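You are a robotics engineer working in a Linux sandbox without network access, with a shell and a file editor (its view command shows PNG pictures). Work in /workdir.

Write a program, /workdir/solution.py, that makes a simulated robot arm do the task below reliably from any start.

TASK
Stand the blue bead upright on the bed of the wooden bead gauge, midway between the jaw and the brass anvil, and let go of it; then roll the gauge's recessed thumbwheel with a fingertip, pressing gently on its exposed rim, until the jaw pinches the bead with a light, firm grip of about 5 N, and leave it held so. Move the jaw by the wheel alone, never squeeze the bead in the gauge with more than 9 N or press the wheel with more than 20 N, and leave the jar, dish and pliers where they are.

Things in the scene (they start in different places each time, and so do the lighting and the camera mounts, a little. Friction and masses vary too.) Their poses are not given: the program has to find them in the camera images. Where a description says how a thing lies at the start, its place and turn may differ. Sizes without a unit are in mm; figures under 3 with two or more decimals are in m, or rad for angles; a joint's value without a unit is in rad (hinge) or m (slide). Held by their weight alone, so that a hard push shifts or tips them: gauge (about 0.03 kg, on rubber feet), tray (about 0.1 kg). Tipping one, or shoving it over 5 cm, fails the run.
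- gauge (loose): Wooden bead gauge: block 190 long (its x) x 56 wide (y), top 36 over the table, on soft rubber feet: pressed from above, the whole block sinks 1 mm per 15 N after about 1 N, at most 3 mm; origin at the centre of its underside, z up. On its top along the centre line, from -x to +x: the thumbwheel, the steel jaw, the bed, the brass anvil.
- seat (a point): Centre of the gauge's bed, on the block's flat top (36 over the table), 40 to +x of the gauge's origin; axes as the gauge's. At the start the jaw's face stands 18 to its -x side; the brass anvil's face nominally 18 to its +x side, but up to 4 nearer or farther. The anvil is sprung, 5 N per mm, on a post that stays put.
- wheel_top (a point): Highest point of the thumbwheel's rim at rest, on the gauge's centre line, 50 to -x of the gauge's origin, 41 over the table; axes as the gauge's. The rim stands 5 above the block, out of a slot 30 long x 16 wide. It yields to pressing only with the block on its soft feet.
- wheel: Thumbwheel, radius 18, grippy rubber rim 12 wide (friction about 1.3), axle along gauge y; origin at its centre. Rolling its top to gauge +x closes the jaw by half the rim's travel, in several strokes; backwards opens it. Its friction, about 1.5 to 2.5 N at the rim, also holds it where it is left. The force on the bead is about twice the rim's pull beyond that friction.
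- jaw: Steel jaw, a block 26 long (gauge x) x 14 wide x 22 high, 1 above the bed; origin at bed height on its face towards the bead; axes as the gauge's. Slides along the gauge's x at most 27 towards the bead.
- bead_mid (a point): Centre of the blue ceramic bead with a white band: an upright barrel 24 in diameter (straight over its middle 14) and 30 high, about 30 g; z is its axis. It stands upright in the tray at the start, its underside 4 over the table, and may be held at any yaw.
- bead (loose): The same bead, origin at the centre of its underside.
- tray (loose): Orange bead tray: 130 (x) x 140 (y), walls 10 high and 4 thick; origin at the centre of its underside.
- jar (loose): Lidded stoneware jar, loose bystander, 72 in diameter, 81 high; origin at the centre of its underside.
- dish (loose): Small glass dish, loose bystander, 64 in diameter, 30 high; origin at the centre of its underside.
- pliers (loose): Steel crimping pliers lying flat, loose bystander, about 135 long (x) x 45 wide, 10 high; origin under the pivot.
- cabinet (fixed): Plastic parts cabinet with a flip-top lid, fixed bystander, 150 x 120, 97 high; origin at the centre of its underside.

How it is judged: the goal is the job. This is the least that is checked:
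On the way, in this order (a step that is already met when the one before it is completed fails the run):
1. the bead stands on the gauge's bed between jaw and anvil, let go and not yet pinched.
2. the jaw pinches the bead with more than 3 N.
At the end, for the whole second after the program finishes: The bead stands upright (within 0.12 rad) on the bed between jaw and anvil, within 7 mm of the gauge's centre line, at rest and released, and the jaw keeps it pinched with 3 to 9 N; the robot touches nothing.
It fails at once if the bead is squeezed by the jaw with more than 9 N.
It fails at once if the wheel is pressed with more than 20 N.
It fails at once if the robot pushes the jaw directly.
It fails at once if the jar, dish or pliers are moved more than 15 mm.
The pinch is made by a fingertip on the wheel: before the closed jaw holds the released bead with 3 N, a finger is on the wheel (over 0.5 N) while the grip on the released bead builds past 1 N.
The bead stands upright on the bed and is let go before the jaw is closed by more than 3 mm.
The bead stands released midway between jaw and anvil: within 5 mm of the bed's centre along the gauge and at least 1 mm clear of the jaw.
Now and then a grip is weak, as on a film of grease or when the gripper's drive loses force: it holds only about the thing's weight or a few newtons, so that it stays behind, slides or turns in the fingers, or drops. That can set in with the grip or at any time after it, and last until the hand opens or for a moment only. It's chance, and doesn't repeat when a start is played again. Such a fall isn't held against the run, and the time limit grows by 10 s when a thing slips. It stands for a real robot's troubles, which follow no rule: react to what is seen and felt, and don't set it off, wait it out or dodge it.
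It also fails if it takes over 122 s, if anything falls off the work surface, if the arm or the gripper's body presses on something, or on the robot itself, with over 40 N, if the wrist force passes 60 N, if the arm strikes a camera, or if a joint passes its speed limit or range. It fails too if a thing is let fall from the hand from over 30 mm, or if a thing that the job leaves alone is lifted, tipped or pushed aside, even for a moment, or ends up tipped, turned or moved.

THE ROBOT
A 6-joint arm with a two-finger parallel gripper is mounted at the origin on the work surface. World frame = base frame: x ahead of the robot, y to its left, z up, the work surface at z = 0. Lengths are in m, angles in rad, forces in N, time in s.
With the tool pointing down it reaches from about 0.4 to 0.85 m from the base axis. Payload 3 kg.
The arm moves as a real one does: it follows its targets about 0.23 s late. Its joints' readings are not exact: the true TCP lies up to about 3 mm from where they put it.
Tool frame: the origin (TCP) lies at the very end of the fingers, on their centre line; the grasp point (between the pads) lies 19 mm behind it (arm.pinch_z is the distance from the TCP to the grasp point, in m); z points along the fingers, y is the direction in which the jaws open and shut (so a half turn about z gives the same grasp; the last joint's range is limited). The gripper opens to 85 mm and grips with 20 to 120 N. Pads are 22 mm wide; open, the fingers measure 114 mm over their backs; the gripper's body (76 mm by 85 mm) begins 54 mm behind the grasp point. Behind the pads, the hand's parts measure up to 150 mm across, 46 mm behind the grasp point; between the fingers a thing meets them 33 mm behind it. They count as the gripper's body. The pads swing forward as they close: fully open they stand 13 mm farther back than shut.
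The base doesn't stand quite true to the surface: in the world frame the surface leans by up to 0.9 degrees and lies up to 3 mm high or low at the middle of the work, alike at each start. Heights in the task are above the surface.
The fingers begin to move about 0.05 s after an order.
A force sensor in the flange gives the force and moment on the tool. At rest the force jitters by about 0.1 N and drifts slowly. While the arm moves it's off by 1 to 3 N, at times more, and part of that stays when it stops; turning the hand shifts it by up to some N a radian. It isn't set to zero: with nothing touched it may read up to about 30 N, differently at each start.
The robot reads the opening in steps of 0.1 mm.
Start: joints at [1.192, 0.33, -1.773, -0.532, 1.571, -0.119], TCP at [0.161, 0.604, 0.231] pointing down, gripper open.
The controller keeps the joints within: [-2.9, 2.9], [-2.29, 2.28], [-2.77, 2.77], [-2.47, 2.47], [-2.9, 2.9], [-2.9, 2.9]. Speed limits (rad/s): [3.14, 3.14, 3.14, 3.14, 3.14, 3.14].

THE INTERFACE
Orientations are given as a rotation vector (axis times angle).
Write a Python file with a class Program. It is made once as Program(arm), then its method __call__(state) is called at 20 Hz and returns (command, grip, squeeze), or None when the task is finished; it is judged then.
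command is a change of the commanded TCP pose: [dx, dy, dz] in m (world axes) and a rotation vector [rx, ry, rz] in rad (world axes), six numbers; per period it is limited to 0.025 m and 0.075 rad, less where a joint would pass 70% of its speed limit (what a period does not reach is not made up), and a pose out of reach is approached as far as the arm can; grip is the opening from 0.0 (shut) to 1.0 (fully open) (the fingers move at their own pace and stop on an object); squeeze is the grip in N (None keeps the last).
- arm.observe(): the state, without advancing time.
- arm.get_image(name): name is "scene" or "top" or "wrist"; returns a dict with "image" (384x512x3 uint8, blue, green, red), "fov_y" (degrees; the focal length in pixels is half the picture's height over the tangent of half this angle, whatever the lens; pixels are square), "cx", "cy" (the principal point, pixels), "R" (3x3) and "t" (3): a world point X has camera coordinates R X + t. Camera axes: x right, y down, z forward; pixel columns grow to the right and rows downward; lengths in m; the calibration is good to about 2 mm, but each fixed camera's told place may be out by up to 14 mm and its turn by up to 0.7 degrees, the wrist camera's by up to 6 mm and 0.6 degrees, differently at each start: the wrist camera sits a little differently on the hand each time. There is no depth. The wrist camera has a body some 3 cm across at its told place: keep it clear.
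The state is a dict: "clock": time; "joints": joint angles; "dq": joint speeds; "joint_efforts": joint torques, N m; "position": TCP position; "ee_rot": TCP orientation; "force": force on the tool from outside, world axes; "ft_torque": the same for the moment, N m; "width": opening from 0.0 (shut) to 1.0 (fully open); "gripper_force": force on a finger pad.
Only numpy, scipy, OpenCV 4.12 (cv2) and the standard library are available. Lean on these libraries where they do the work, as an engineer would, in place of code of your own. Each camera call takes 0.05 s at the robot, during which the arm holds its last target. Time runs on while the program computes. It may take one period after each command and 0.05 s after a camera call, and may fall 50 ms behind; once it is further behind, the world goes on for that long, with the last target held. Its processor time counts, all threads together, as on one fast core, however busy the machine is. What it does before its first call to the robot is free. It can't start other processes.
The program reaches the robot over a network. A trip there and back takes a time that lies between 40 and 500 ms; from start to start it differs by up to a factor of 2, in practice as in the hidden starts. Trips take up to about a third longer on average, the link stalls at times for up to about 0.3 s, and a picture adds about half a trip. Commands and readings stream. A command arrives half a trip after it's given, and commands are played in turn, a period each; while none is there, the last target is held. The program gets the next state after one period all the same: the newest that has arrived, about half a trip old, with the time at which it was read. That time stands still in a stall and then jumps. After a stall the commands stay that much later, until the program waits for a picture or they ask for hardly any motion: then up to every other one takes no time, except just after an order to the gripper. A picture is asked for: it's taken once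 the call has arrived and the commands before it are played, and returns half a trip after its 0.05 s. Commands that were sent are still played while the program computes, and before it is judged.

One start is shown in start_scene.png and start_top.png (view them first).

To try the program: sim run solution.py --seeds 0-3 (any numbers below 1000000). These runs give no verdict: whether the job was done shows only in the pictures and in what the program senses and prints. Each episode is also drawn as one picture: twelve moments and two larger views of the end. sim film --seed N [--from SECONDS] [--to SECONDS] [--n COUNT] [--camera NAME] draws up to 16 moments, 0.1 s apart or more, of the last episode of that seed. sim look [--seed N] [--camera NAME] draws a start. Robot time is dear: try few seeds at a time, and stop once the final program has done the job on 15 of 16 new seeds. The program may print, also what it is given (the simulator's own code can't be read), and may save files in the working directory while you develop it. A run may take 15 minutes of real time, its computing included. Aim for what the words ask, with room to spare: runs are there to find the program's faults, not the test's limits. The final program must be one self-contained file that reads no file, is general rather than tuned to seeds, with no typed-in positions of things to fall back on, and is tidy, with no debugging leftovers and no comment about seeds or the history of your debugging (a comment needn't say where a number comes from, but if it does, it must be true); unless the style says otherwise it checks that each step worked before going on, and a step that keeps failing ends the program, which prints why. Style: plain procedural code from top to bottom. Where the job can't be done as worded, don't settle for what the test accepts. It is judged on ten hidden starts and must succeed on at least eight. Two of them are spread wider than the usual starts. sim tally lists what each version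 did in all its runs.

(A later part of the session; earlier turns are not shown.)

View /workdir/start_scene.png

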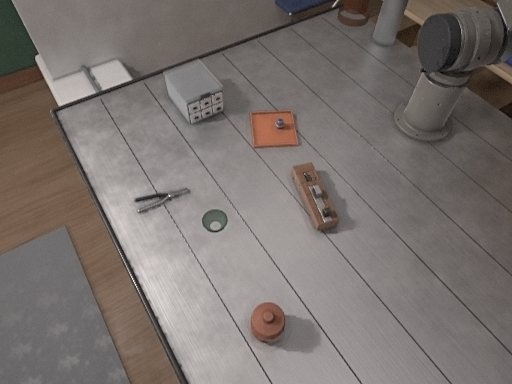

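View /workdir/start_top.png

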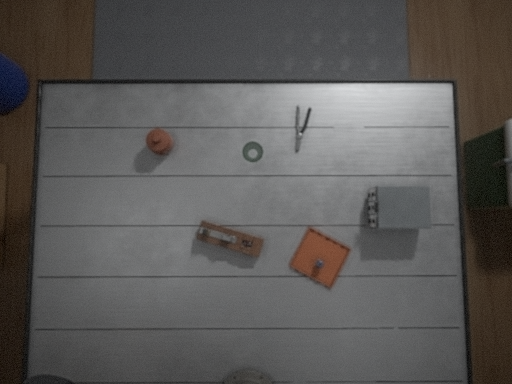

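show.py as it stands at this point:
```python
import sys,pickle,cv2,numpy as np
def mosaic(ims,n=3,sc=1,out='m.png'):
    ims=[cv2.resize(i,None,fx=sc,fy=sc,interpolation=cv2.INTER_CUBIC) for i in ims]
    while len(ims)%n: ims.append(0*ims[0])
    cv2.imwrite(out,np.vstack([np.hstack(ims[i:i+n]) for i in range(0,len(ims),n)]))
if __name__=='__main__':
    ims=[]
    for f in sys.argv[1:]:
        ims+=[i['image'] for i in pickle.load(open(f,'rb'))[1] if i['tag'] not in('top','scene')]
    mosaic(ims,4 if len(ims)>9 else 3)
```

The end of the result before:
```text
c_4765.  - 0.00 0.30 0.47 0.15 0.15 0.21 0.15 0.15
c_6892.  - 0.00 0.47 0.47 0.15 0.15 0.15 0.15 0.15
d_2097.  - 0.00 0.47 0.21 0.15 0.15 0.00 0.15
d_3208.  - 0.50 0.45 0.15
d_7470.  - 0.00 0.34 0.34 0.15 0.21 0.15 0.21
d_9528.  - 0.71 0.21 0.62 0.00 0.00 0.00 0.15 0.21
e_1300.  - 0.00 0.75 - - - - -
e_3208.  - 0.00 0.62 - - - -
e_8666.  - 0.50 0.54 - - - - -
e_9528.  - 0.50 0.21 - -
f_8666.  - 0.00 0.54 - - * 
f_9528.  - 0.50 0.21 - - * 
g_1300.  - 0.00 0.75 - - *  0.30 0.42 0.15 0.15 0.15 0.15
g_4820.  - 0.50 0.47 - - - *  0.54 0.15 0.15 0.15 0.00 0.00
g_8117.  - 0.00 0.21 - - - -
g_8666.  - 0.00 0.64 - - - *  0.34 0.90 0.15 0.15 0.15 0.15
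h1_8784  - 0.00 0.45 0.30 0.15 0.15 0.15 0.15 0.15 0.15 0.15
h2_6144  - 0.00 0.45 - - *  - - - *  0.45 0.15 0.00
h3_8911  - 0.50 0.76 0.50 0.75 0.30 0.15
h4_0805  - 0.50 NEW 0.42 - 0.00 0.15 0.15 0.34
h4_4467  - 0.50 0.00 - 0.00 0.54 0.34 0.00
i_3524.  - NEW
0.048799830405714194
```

```bash
cd /workdir; sim run solution.py --seeds 301 | grep -v drawn; sim run solution.py --seeds 400-407 | grep -v drawn
```

```text
seed 301: ran (70.84 s, 0.29 s of it while the program computed)
  peaks (forces smoothed over 0.04 s; joint_speed as a share of its limit): {'wrist_N': 10.5, 'joint_speed': 0.44}
  printed:
    The bead stands -1.0 mm from midway, +0.8 mm across.
    The pinch is 0.0 N; rolling +8.2 mm.
    The pinch is 3.5 N; rolling +1.5 mm.
    Done: the jaw holds the bead with about 4.6 N.
1 run
seed 400: ran (75.73 s, 0.33 s of it while the program computed)
  peaks (forces smoothed over 0.04 s; joint_speed as a share of its limit): {'wrist_N': 12.12, 'joint_speed': 0.44}
  printed:
    The bead stands -1.0 mm from midway, +0.4 mm across.
    The pinch is 0.0 N; rolling +16.2 mm.
    The pinch is 2.3 N; rolling +2.0 mm.
    Done: the jaw holds the bead with about 4.6 N.
seed 401: ran (72.95 s, 0.3 s of it while the program computed)
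  peaks (forces smoothed over 0.04 s; joint_speed as a share of its limit): {'wrist_N': 11.08, 'joint_speed': 0.42}
  printed:
    The bead stands -0.4 mm from midway, +1.2 mm across.
    The pinch is 0.0 N; rolling +10.4 mm.
    The pinch is 4.0 N; rolling +1.4 mm.
    Done: the jaw holds the bead with about 5.0 N.
seed 402: ran (72.28 s, 0.33 s of it while the program computed)
  peaks (forces smoothed over 0.04 s; joint_speed as a share of its limit): {'wrist_N': 11.46, 'joint_speed': 0.44}
  printed:
    The bead stands -1.7 mm from midway, +0.4 mm across.
    The pinch is 0.0 N; rolling +8.9 mm.
    The pinch is 3.2 N; rolling +1.7 mm.
    Done: the jaw holds the bead with about 5.1 N.
seed 403: ran (76.68 s, 0.33 s of it while the program computed)
  peaks (forces smoothed over 0.04 s; joint_speed as a share of its limit): {'wrist_N': 12.65, 'joint_speed': 0.44}
  printed:
    The bead stands -0.9 mm from midway, +0.5 mm across.
    The pinch is 0.0 N; rolling +15.3 mm.
    The pinch is 3.2 N; rolling +1.7 mm.
    Done: the jaw holds the bead with about 4.9 N.
seed 404: ran (86.02 s, 0.32 s of it while the program computed)
  peaks (forces smoothed over 0.04 s; joint_speed as a share of its limit): {'wrist_N': 12.09, 'joint_speed': 0.43}
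  printed:
    The bead stands +0.1 mm from midway, +0.9 mm across.
    The pinch is 0.0 N; rolling +17.0 mm.
    The pinch is 0.0 N; rolling +4.8 mm.
    The pinch is 2.7 N; rolling +1.9 mm.
    Done: the jaw holds the bead with about 5.5 N.
seed 405: ran (68.62 s, 0.33 s of it while the program computed)
  peaks (forces smoothed over 0.04 s; joint_speed as a share of its limit): {'wrist_N': 11.62, 'joint_speed': 0.44}
  printed:
    The bead stands -2.1 mm from midway, +1.2 mm across.
    The pinch is 0.0 N; rolling +8.2 mm.
    The pinch is 2.7 N; rolling +1.9 mm.
    Done: the jaw holds the bead with about 4.8 N.
seed 406: ran (74.52 s, 0.37 s of it while the program computed)
  peaks (forces smoothed over 0.04 s; joint_speed as a share of its limit): {'wrist_N': 11.19, 'joint_speed': 0.43}
  printed:
    The bead stands -0.3 mm from midway, +1.3 mm across.
    The pinch is 0.0 N; rolling +10.5 mm.
    The pinch is 2.9 N; rolling +1.8 mm.
    Done: the jaw holds the bead with about 5.1 N.
seed 407: ran (74.73 s, 0.32 s of it while the program computed)
  peaks (forces smoothed over 0.04 s; joint_speed as a share of its limit): {'wrist_N': 11.25, 'joint_speed': 0.44}
  printed:
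    The bead stands -0.3 mm from midway, +1.2 mm across.
    The pinch is 0.0 N; rolling +17.0 mm.
    The pinch is 0.0 N; rolling +3.1 mm.
    Done: the jaw holds the bead with about 4.6 N.
8 run
```

```bash
cd /workdir; sim run solution.py --seeds 408-415 | grep -v drawn; python3 - <<'E'
import glob,cv2,numpy as np
from show import mosaic
ims=[]
for s in range(400,416):
    f=sorted(glob.glob(f'pics/film_*_{s}.png'))[-1]; I=cv2.imread(f); ims.append(I[675:,:])
mosaic(ims,4,.42)
ims=[i[40:330,170:430] for i in ims]; mosaic(ims,8,1,'m2.png')
E
sim tally | tail -30
```

View /workdir/m2.png

View /workdir/m.png

```text
seed 408: ran (71.51 s, 0.32 s of it while the program computed)
  peaks (forces smoothed over 0.04 s; joint_speed as a share of its limit): {'wrist_N': 9.09, 'joint_speed': 0.43}
  printed:
    The bead stands -1.1 mm from midway, +1.0 mm across.
    The pinch is 0.0 N; rolling +9.4 mm.
    The pinch is 2.0 N; rolling +2.2 mm.
    Done: the jaw holds the bead with about 4.7 N.
seed 409: ran (73.93 s, 0.32 s of it while the program computed)
  peaks (forces smoothed over 0.04 s; joint_speed as a share of its limit): {'wrist_N': 9.65, 'joint_speed': 0.46}
  printed:
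    The bead stands -0.2 mm from midway, -0.4 mm across.
    The pinch is 0.0 N; rolling +6.9 mm.
    The pinch is 3.0 N; rolling +1.7 mm.
    Done: the jaw holds the bead with about 5.2 N.
seed 410: ran (89.96 s, 0.35 s of it while the program computed)
  peaks (forces smoothed over 0.04 s; joint_speed as a share of its limit): {'wrist_N': 11.71, 'joint_speed': 0.45}
  printed:
    The bead stands -0.2 mm from midway, +1.9 mm across.
    The pinch is 0.0 N; rolling +17.0 mm.
    The pinch is 0.0 N; rolling +3.1 mm.
    The pinch is 3.9 N; rolling +1.8 mm.
    Done: the jaw holds the bead with about 5.0 N.
seed 411: ran (75.78 s, 0.45 s of it while the program computed)
  peaks (forces smoothed over 0.04 s; joint_speed as a share of its limit): {'wrist_N': 10.15, 'joint_speed': 0.45}
  printed:
    The bead slipped from the fingers.
    The bead stands -1.0 mm from midway, +1.0 mm across.
    The pinch is 0.0 N; rolling +8.4 mm.
    The pinch is 3.0 N; rolling +1.8 mm.
    Done: the jaw holds the bead with about 4.8 N.
seed 412: ran (74.47 s, 0.31 s of it while the program computed)
  peaks (forces smoothed over 0.04 s; joint_speed as a share of its limit): {'wrist_N': 10.51, 'joint_speed': 0.46}
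  printed:
    The bead stands -0.7 mm from midway, +0.7 mm across.
    The pinch is 0.0 N; rolling +8.3 mm.
    The pinch is 2.5 N; rolling +1.9 mm.
    Done: the jaw holds the bead with about 4.5 N.
seed 413: ran (74.99 s, 0.31 s of it while the program computed)
  peaks (forces smoothed over 0.04 s; joint_speed as a share of its limit): {'wrist_N': 10.95, 'joint_speed': 0.46}
  printed:
    The bead stands +0.3 mm from midway, +0.8 mm across.
    The pinch is 0.0 N; rolling +10.6 mm.
    The pinch is 3.1 N; rolling +1.7 mm.
    Done: the jaw holds the bead with about 4.7 N.
seed 414: ran (74.09 s, 0.33 s of it while the program computed)
  peaks (forces smoothed over 0.04 s; joint_speed as a share of its limit): {'wrist_N': 10.11, 'joint_speed': 0.43}
  printed:
    The bead stands -0.2 mm from midway, +0.9 mm across.
    The pinch is 0.0 N; rolling +15.1 mm.
    The pinch is 2.0 N; rolling +2.2 mm.
    Done: the jaw holds the bead with about 4.8 N.
seed 415: ran (83.99 s, 0.33 s of it while the program computed)
  peaks (forces smoothed over 0.04 s; joint_speed as a share of its limit): {'wrist_N': 11.29, 'joint_speed': 0.42}
  printed:
    The bead stands -0.3 mm from midway, +1.1 mm across.
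    The pinch is 0.0 N; rolling +17.0 mm.
    The pinch is 0.0 N; rolling +3.8 mm.
    The pinch is 4.3 N; rolling +1.5 mm.
    Done: the jaw holds the bead with about 5.0 N.
8 run
versions 1-4: 7 runs
version 5, dev_c.py: 2 runs, on seeds 4-5; peak wrist force 13 N, highest fall 0 mm, largest shift of a thing to be left alone 0 mm
version 6, dev_d.py: 4 runs, on seeds 6-9; peak wrist force 12 N, highest fall 0 mm, largest shift of a thing to be left alone 0 mm
version 7, dev_e.py: 4 runs, on seeds 8-11; peak wrist force 9 N, highest fall 58 mm, largest shift of a thing to be left alone 0 mm
version 8, dev_f.py: 2 runs, on seeds 9-10; peak wrist force 27 N, highest fall 47 mm, largest shift of a thing to be left alone 0 mm
version 9, dev_g.py: 4 runs, on seeds 10-13; peak wrist force 12 N, highest fall 59 mm, largest shift of a thing to be left alone 0 mm
version 10, dev_h1.py: 1 runs, on seeds 214; peak wrist force 12 N, highest fall 0 mm, largest shift of a thing to be left alone 0 mm
version 11, dev_h2.py: 1 runs, on seeds 219; peak wrist force 8 N, highest fall 50 mm, largest shift of a thing to be left alone 0 mm
version 12, dev_h3.py: 1 runs, on seeds 202; peak wrist force 10 N, highest fall 0 mm, largest shift of a thing to be left alone 0 mm
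version 13, dev_h4.py: 2 runs, on seeds 14-15; peak wrist force 9 N, highest fall 23 mm, largest shift of a thing to be left alone 0 mm
version 14, solution.py: 8 runs, on seeds 300-307; peak wrist force 13 N, highest fall 0 mm, largest shift of a thing to be left alone 0 mm
version 15, dev_i.py: 1 runs, on seeds 301; peak wrist force 1 N, highest fall 0 mm, largest shift of a thing to be left alone 0 mm
version 16, solution.py as it stands: 17 runs, on seeds 301,400-415; peak wrist force 13 N, highest fall 0 mm, largest shift of a thing to be left alone 0 mm
```

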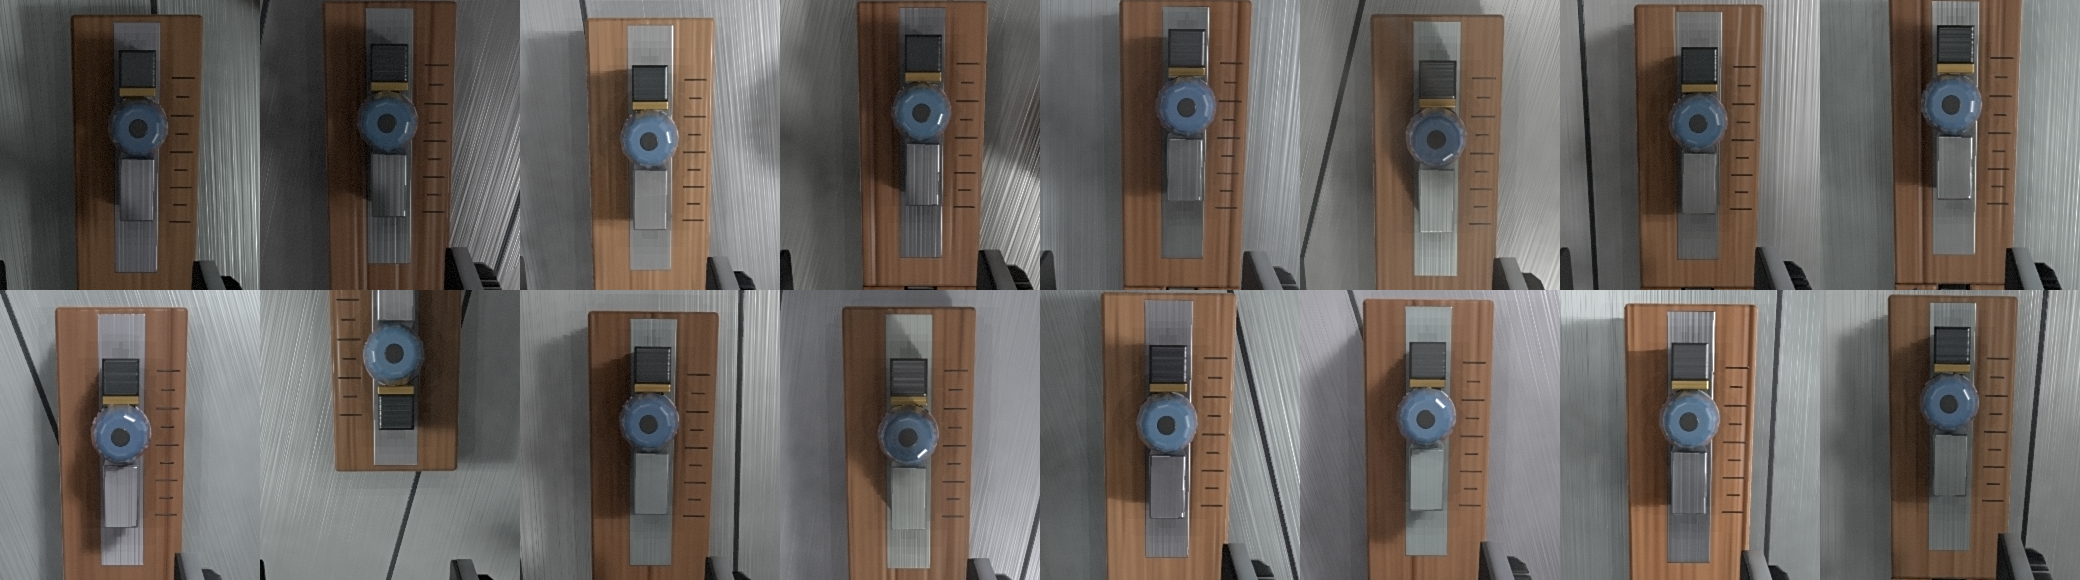

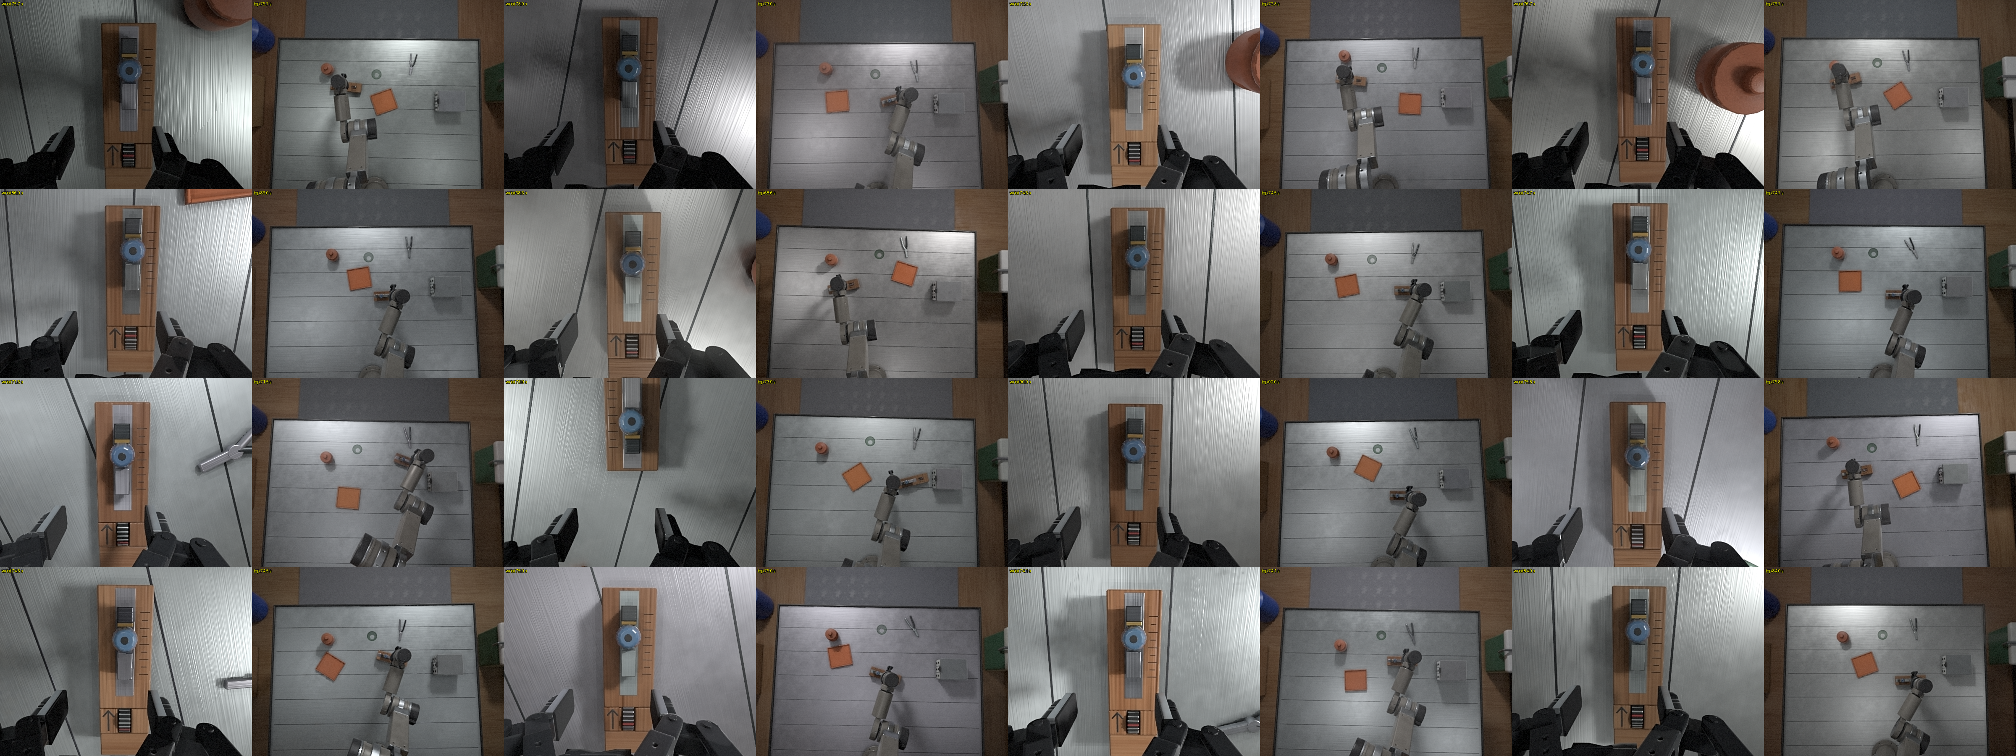

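```bash
cd /workdir; sim film --seed 411 --from 16 --to 27 --n 12 --camera wrist; sed -n 75,400p solution.py; grep -n "print(" solution.py; wc -l solution.py; cp $(ls -t pics/*.png | head -1) m.png
```

View /workdir/m.png

```text
picture: /workdir/pics/part_0_411.png

def to_world(frame, points):
    return np.asarray(points) @ frame_axes(frame).T + frame[:3]


def to_frame(frame, points):
    return (np.asarray(points) - frame[:3]) @ frame_axes(frame)


def pointing_down(yaw, pitch=0.0):
    return Rotation.from_euler("ZYX", [yaw, pitch, np.pi])


def heading(yaw):
    return np.array([np.cos(yaw), np.sin(yaw), 0.0])


def off_block(gauge, points):
    """How far the points lie outside the block's outline; negative over the block."""
    return np.max(abs(to_frame(gauge, points)[..., :2]) - [BLOCK_LENGTH / 2, BLOCK_WIDTH / 2], axis=-1)


def camera_pose(picture, mount):
    """The camera's rotation (world to camera) and its place."""
    turn = Rotation.from_rotvec(mount[3:]).as_matrix()
    rotation = turn @ picture["R"]
    return rotation, -rotation.T @ (turn @ picture["t"] + mount[:3])


def project(picture, mount, points):
    rotation, eye = camera_pose(picture, mount)
    focal = picture["image"].shape[0] / 2 / np.tan(np.radians(picture["fov_y"]) / 2)
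    local = (points - eye) @ rotation.T
    return local[..., :2] / local[..., 2:] * focal + [picture["cx"], picture["cy"]]


def rectify(picture, mount, frame, xs, ys, z=0.0):
    """The picture resampled on a plane of the frame: columns are xs, rows are ys."""
    grid = np.dstack([*np.meshgrid(xs, ys), np.full((len(ys), len(xs)), z)])
    pixels = project(picture, mount, to_world(frame, grid)).astype(np.float32)
    return cv2.remap(picture["image"].astype(np.float32), pixels, None, cv2.INTER_CUBIC)


def triangulate(sights):
    """The point nearest to some lines of sight, each given as (eye, a point on it)."""
    rays = [(point - eye) / np.linalg.norm(point - eye) for eye, point in sights]
    across = [np.eye(3) - np.outer(ray, ray) for ray in rays]
    return np.linalg.solve(sum(across), sum(a @ eye for a, (eye, _) in zip(across, sights)))


# ---------------------------------------------------------------- vision

def warm_mask(patch):
    """1 on wood and orange, 0 on the grey table."""
    warmth = cv2.GaussianBlur((patch[..., 2] - patch[..., 0]) / (patch[..., 2] + patch[..., 0] + 10), (0, 0), 1)
    return np.clip((warmth - np.median(warmth) - 0.05) / 0.1, 0, 1)


def find_rectangle(mask, xs, ys, length, width, degrees):
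    """x, y and yaw of the rectangle whose outline fits the mask best, or None if none fits."""
    step = xs[1] - xs[0]
    half = int((np.hypot(length, width) / 2 + 0.02) / step)
    x, y = np.meshgrid(*[np.arange(-half, half + 1) * step] * 2)
    fits = []
    for yaw in np.radians(degrees):
        c, s = np.cos(yaw), np.sin(yaw)
        beyond = np.maximum(abs(c * x + s * y) - length / 2, abs(c * y - s * x) - width / 2)
        inner, outer = (beyond < 0) & (beyond > -0.016), (beyond >= 0) & (beyond < 0.014)
        scores = cv2.filter2D(mask, -1, inner / inner.sum() - outer / outer.sum(), borderType=cv2.BORDER_CONSTANT)
        _, score, _, (column, row) = cv2.minMaxLoc(scores)
        fits.append((score, xs[column], ys[row], yaw))
    return max(fits)[1:] if max(fits)[0] > 0.3 else None


def find_layout(picture):
    """Rough places within the arm's reach: the gauge's frame (up to a half turn), the tray and the jar (or None)."""
    xs, ys = np.arange(0.25, 0.9, 4 * MM), np.arange(-0.55, 0.55, 4 * MM)
    mask = warm_mask(rectify(picture, AS_TOLD, level_frame(0.02 * UP), xs, ys))
    table = np.dstack([*np.meshgrid(xs, ys), np.zeros(mask.shape)])
    found = find_rectangle(mask, xs, ys, 0.135, 0.135, np.arange(0, 90, 8))
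    if found is None:
        raise Failure("the tray is not to be seen")
    tray = np.array([*found[:2], 0.0])
    mask[np.max(abs(to_frame(level_frame(tray, found[2]), table)), axis=2) < 0.072] = 0
    found = find_rectangle(mask, xs, ys, BLOCK_LENGTH, BLOCK_WIDTH, np.arange(0, 180, 5))
    if found is None:
        raise Failure("the gauge is not to be seen")
    gauge = level_frame([*found[:2], BLOCK_HEIGHT], found[2])
    mask[off_block(gauge, table) < 0.01] = 0
    found = find_rectangle(mask, xs, ys, 0.07, 0.07, [0])
    return gauge, tray, found and np.array([*found[:2], 0.0])


def orient_gauge(picture, gauge):
    """A better frame from a wrist picture, with +x at the end that the steel strip runs to."""
    xs, ys = np.arange(-0.15, 0.15, 2 * MM), np.arange(-0.09, 0.09, 2 * MM)
    mask = warm_mask(rectify(picture, AS_TOLD, gauge, xs, ys))
    found = find_rectangle(mask, xs, ys, BLOCK_LENGTH, BLOCK_WIDTH, np.arange(-10, 11, 2))
    if found is None:
        raise Failure("the wrist camera does not see the gauge")
    gauge = level_frame(to_world(gauge, [*found[:2], 0]), gauge[3] + found[2])
    wood = warm_mask(rectify(picture, AS_TOLD, gauge, xs, ys))[abs(ys) < 0.005].mean(0)
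    if wood[abs(xs - 0.08) < 0.01].mean() > wood[abs(xs + 0.08) < 0.01].mean():
        gauge[3] += np.pi
    return gauge


def wood_outline(eye, with_strip):
    """Points on those edges of the wooden top that the eye sees against grey, and normals off the wood."""
    samples = []
    for side in (1, -1):
        if side * eye[1] < BLOCK_WIDTH / 2:
            samples += [([x, side * BLOCK_WIDTH / 2, 0], [0, side, 0]) for x in np.linspace(-0.09, 0.09, 37)]
        if side * eye[0] < BLOCK_LENGTH / 2:
            samples += [([side * BLOCK_LENGTH / 2, y, 0], [side, 0, 0]) for y in np.linspace(-0.024, 0.024, 17)]
    if with_strip and eye[0] < 0.08:
        samples += [([STRIP_ENDS[0], y, 0], [1, 0, 0]) for y in np.linspace(-0.008, 0.008, 9)]
    if with_strip and eye[0] > 0.05:
        samples += [([STRIP_ENDS[1], y, 0], [-1, 0, 0]) for y in np.linspace(-0.008, 0.008, 9)]
    return np.array(samples, float).transpose(1, 0, 2)


def find_edges(picture, mount, gauge, reach):
    """Outline points, their tangents, and the pixels where the wood really ends within reach of them."""
    image = picture["image"].astype(np.float32)
    points, normals = wood_outline(to_frame(gauge, camera_pose(picture, mount)[1]), reach < 4 * MM)
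    offsets = np.arange(-reach - MM, reach + MM, 0.1 * MM)
    pixels = project(picture, mount, to_world(gauge, points[:, None] + offsets[:, None] * normals[:, None]))
    warmth = map_coordinates(image[..., 2] - image[..., 0], [pixels[..., 1], pixels[..., 0]], order=1, cval=np.nan)
    fall = np.nan_to_num(-gaussian_filter1d(warmth, 8, order=1))
    peak = fall.argmax(1)
    good = (fall.max(1) > 0.5) & np.isfinite(warmth).all(1) & (abs(offsets[peak]) < reach)
    if good.sum() < 25:
        raise Failure("the gauge's edges are not to be seen")
    return points[good], np.cross(normals[good], UP), pixels[good, peak[good]]


def fit_gauge(pictures, gauge, mount, spread, reaches):
    """Gauge frame and camera mount that fit the pictures' edges, each free to change by about its spread."""
    prior = guess = np.r_[gauge, mount]

    def misfit(x, edges):
        errors = [0.5 * (x - prior) / spread]
        for picture, (points, tangents, found) in zip(pictures, edges):
            a, b = project(picture, x[6:], to_world(x[:6], [points, points + MM * tangents]))
            along, off = (b - a).T, (found - a).T
            errors.append((off[0] * along[1] - off[1] * along[0]) / np.hypot(*along))
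        return np.concatenate(errors)

    for reach in reaches:
        edges = [find_edges(picture, guess[6:], guess[:6], reach) for picture in pictures]
        fit = least_squares(misfit, guess, args=(edges,), loss="soft_l1", f_scale=0.5, x_scale=spread, max_nfev=15)
        guess = fit.x
    if np.median(abs(fit.fun)) > 1.0:
        raise Failure("the gauge's outline does not fit the pictures")
    return guess[:6], guess[6:]


def find_anvil(picture, mount, gauge):
    """Gauge x of the anvil's face, or None. The centre line is left out: there the bead mirrors the brass."""
    step = 0.02 * MM
    xs, ys = np.arange(0.049, 0.072, step), np.outer([-1, 1], np.linspace(0.004, 0.006, 6)).ravel()
    blue, _, red = rectify(picture, mount, gauge, xs, ys, ANVIL_HEIGHT).mean(0).T
    slope = gaussian_filter1d(red - blue, 15, order=1)
    post = xs[slope.argmin()]
    face = xs[np.argmax(slope * ((xs > post - 5 * MM) & (xs < post)))]
    return face if 1.5 * MM < post - face < 4.8 * MM else None


def find_dot(picture, mount, frame, reach):
    """The dark dot on the bead's top, looked for in the frame's plane: (eye, the point in that plane), or None."""
    step = 0.15 * MM if reach < 0.03 else 0.5 * MM
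    xs = np.arange(-reach - 0.008, reach + 0.008, step)
    blue, _, red = cv2.split(cv2.GaussianBlur(rectify(picture, mount, frame, xs, xs), (0, 0), 0.4 * MM / step))
    half = round(0.0062 / step)
    radius = np.hypot(*np.meshgrid(*[np.arange(-half, half + 1) * step] * 2)).astype(np.float32)
    pattern, window = np.clip((radius - 0.0028) / 0.0014, 0, 1), np.float32(radius < 0.0063)
    # The ring is both bluer and brighter than the dot. Normalised matching is blind to haze on the lens.
    matches = [cv2.matchTemplate(c, pattern, cv2.TM_CCOEFF_NORMED, mask=window) for c in (blue - red, blue)]
    match = np.nan_to_num(matches, posinf=0, neginf=0).mean(0)
    kernel = window * (pattern - np.average(pattern, weights=window))
    contrast = cv2.matchTemplate(blue - red, kernel / np.sum(kernel ** 2), cv2.TM_CCORR)
    _, score, _, (column, row) = cv2.minMaxLoc(match * (contrast > 6))
    if score < 0.68:
        return None
    return camera_pose(picture, mount)[1], to_world(frame, [xs[column + half], xs[row + half], 0])


def find_fallen_bead(picture, mount, near):
    """A bead that shows no dot, or None. Gives (eye, its middle level with near), the yaw of its axis
    (None if it stands on its head) and whether it is in the tray."""
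    step = 0.5 * MM
    xs = np.arange(-0.16, 0.16, step)
    blue, _, red = cv2.split(cv2.GaussianBlur(rectify(picture, mount, level_frame(near), xs, xs), (0, 0), 1))
    mask = (blue - red > 16 + max(np.median(blue - red), 0)).astype(np.uint8)
    mask = cv2.morphologyEx(mask, cv2.MORPH_OPEN, np.ones((5, 5)))
    mask = cv2.morphologyEx(mask, cv2.MORPH_CLOSE, np.ones((13, 13)))
    hulls = [cv2.convexHull(c) for c in cv2.findContours(mask, cv2.RETR_EXTERNAL, cv2.CHAIN_APPROX_SIMPLE)[0]]
    blobs = [m for m in map(cv2.moments, hulls) if 250 < m["m00"] * (step / MM) ** 2 < 1100]
    if not blobs:
        return None
    blob = max(blobs, key=lambda m: m["m00"])
    middle = np.array([blob["m10"], blob["m01"]]) / blob["m00"]

    # On a lying bead the white band is a bright line across the blob.
    yaws = np.radians(np.arange(0, 180, 2))[:, None, None]
    shifts, across = np.arange(-12, 13)[:, None], np.arange(-16, 17)
    columns = middle[0] + shifts * np.cos(yaws) - across * np.sin(yaws)
    rows = middle[1] + shifts * np.sin(yaws) + across * np.cos(yaws)
    lines = np.sort(map_coordinates(red, [rows, columns], order=1))[..., :22].mean(2)
    axis = yaws.ravel()[lines.max(1).argmax()] if lines.max() > 1.45 * np.median(lines) else None

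    angles = np.linspace(0, 2 * np.pi, 60)
    around = middle[::-1, None] + 0.019 / step * np.array([np.sin(angles), np.cos(angles)])
    in_tray = np.mean(map_coordinates(red - 1.4 * blue, around, order=1) > 0) > 0.5
    return (camera_pose(picture, mount)[1], near + np.r_[xs[0] + step * middle, 0]), axis, in_tray


# ---------------------------------------------------------------- motion

def wait(seconds):
    for _ in range(round(seconds / DT)):
        yield


def move(bot, position, rotation=None, speed=0.3):
    """Take the target smoothly along a straight line, bent outwards where that would pass close to the base."""
    start, start_rotation = bot.position, bot.rotation
    turn = np.zeros(3) if rotation is None else (rotation * start_rotation.inv()).as_rotvec()
    distance, angle = np.linalg.norm(position - start), np.linalg.norm(turn)
    seconds = max(1.5 * distance / speed, 1.5 * angle / 1.3, np.sqrt(6 * distance / 0.8), np.sqrt(angle), 0.2)
    least_radius = min(INNER_RADIUS, np.hypot(*start[:2]), np.hypot(*position[:2]))
    for u in np.linspace(0, 1, int(seconds / DT) + 2)[1:]:
        share = u * u * (3 - 2 * u)
        point = start + share * (position - start)
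        point[:2] *= max(1, least_radius / np.hypot(*point[:2]))
        bot.position, bot.rotation = point, Rotation.from_rotvec(share * turn) * start_rotation
        yield


def settle(bot):
    """Wait until the readings show the arm at rest at its target."""
    track = []
    for _ in range(round(4 / DT)):
        now, position = bot.state["clock"], bot.state["position"]
        track.append((now, position))
        earlier = [p for t, p in track if t < now - 0.14]
        arrived = np.linalg.norm(position - bot.position) < 2.5 * MM
        if arrived and earlier and np.linalg.norm(position - earlier[-1]) < 0.12 * MM:
            return
        yield
    raise Failure("the arm does not reach its target")


def wrench(bot):
    return np.r_[bot.state["force"], bot.state["ft_torque"]]


def feel_down(bot, depth, speed):
    """Lower the hand until it touches. Gives the wrench read before, or None if nothing is met."""
    yield from settle(bot)
    readings = []
    for _ in range(5):
        readings.append(wrench(bot))
        yield
    zero = np.mean(readings, 0)
    for _ in range(round(depth / speed / DT)):
        if bot.state["force"][2] - zero[2] > 2.2:
            return zero
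        bot.position = bot.position - speed * DT * UP
        yield
    return None


def photograph(bot):
    """A wrist picture at rest. If the arm could not reach its target, go on from where it is."""
    yield from wait(0.45)
    picture = bot.arm.get_image("wrist")
    bot.state = bot.arm.observe()
    if np.linalg.norm(bot.state["position"] - bot.position) > 2 * MM:
        yield from wait(1.0)
        if np.linalg.norm(bot.state["position"] - bot.position) > 2 * MM:
            bot.position = bot.sent_position = np.array(bot.state["position"])
            bot.rotation = bot.sent_rotation = Rotation.from_rotvec(bot.state["ee_rot"])
    return picture


def look_from(bot, eye, rotation):
    yield from move(bot, eye - rotation.apply(bot.eye), rotation)
    return (yield from photograph(bot))


def last_joint(point, yaw):
    """The last joint's angle when the hand points down over the point with this yaw."""
    angle = np.arctan2(point[1], point[0]) - np.arcsin(ARM_OFFSET / np.hypot(*point[:2])) - yaw
    return (angle + np.pi) % (2 * np.pi) - np.pi


def easy_yaw(bot, point, yaw):
    """The yaw or a half turn from it, whichever is within the last joint's range and nearer the working yaw."""
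    centre = np.sign(last_joint(bot.gauge, bot.yaw))
    return yaw if np.cos(last_joint(point, yaw) - centre) > 0 else yaw + np.pi


def set_fingers(bot, opening):
    bot.grip = opening / FULL_OPENING
    yield from wait(0.5)


def fingers_empty(bot):
    return bot.state["width"] * FULL_OPENING < 1.5 * BEAD_RADIUS


def grasp_at(bot, position):
    yield from move(bot, position, speed=0.08)
    yield from wait(0.4)
    yield from set_fingers(bot, 0)


def carry(bot, position, rotation=None, speed=0.25):
    """Move with the bead. Stops and gives False if the fingers close on nothing."""
    for _ in move(bot, position, rotation, speed):
        yield
        if fingers_empty(bot):
            return False
    return True
509:        print("The bead has fallen over; standing it up.")
624:                print(f"The bead stands {(bead - midway)[0] / MM:+.1f} mm from midway, {bead[1] / MM:+.1f} mm across.")
626:            print("The bead does not stand midway on the bed.")
629:            print("The bead slipped from the fingers.")
679:            print("The stroke is cut short: the forces are high.")
717:        print(f"The pinch is {pinch:.1f} N; rolling {travel / MM:+.1f} mm.")
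721:            print("The wheel springs back: its friction holds no more than this.")
735:    print(f"Done: the jaw holds the bead with about {pinch:.1f} N.")
755:            print(f"Stopped: {failure}.")
759 solution.py
```

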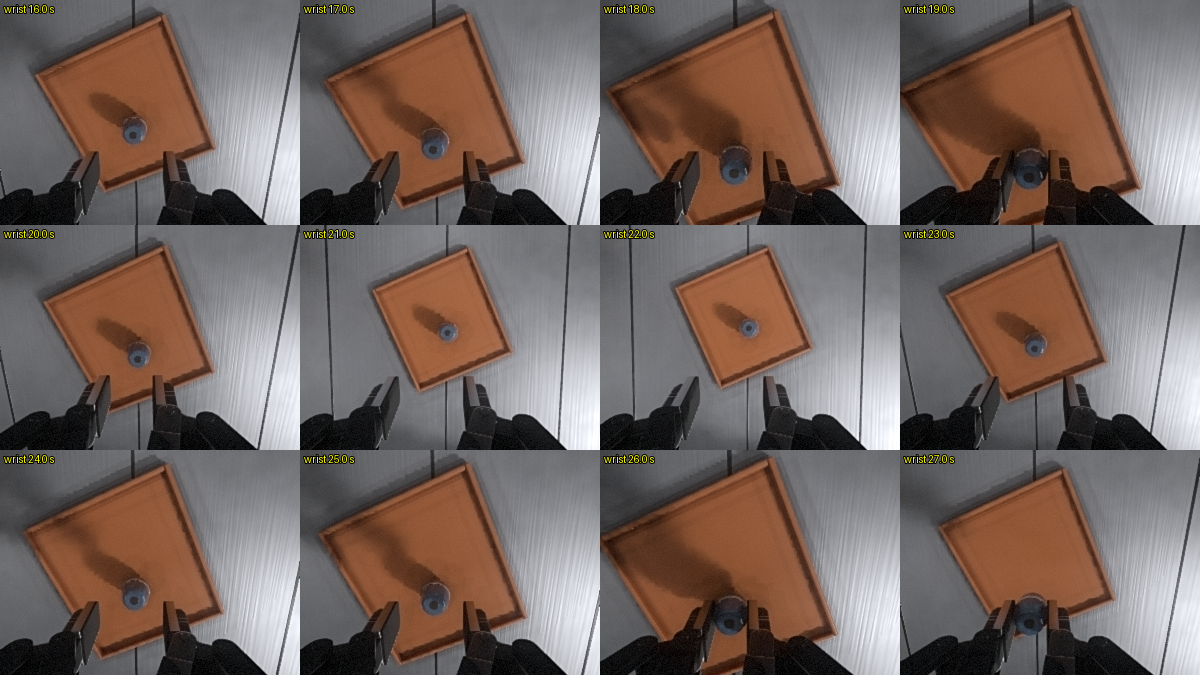

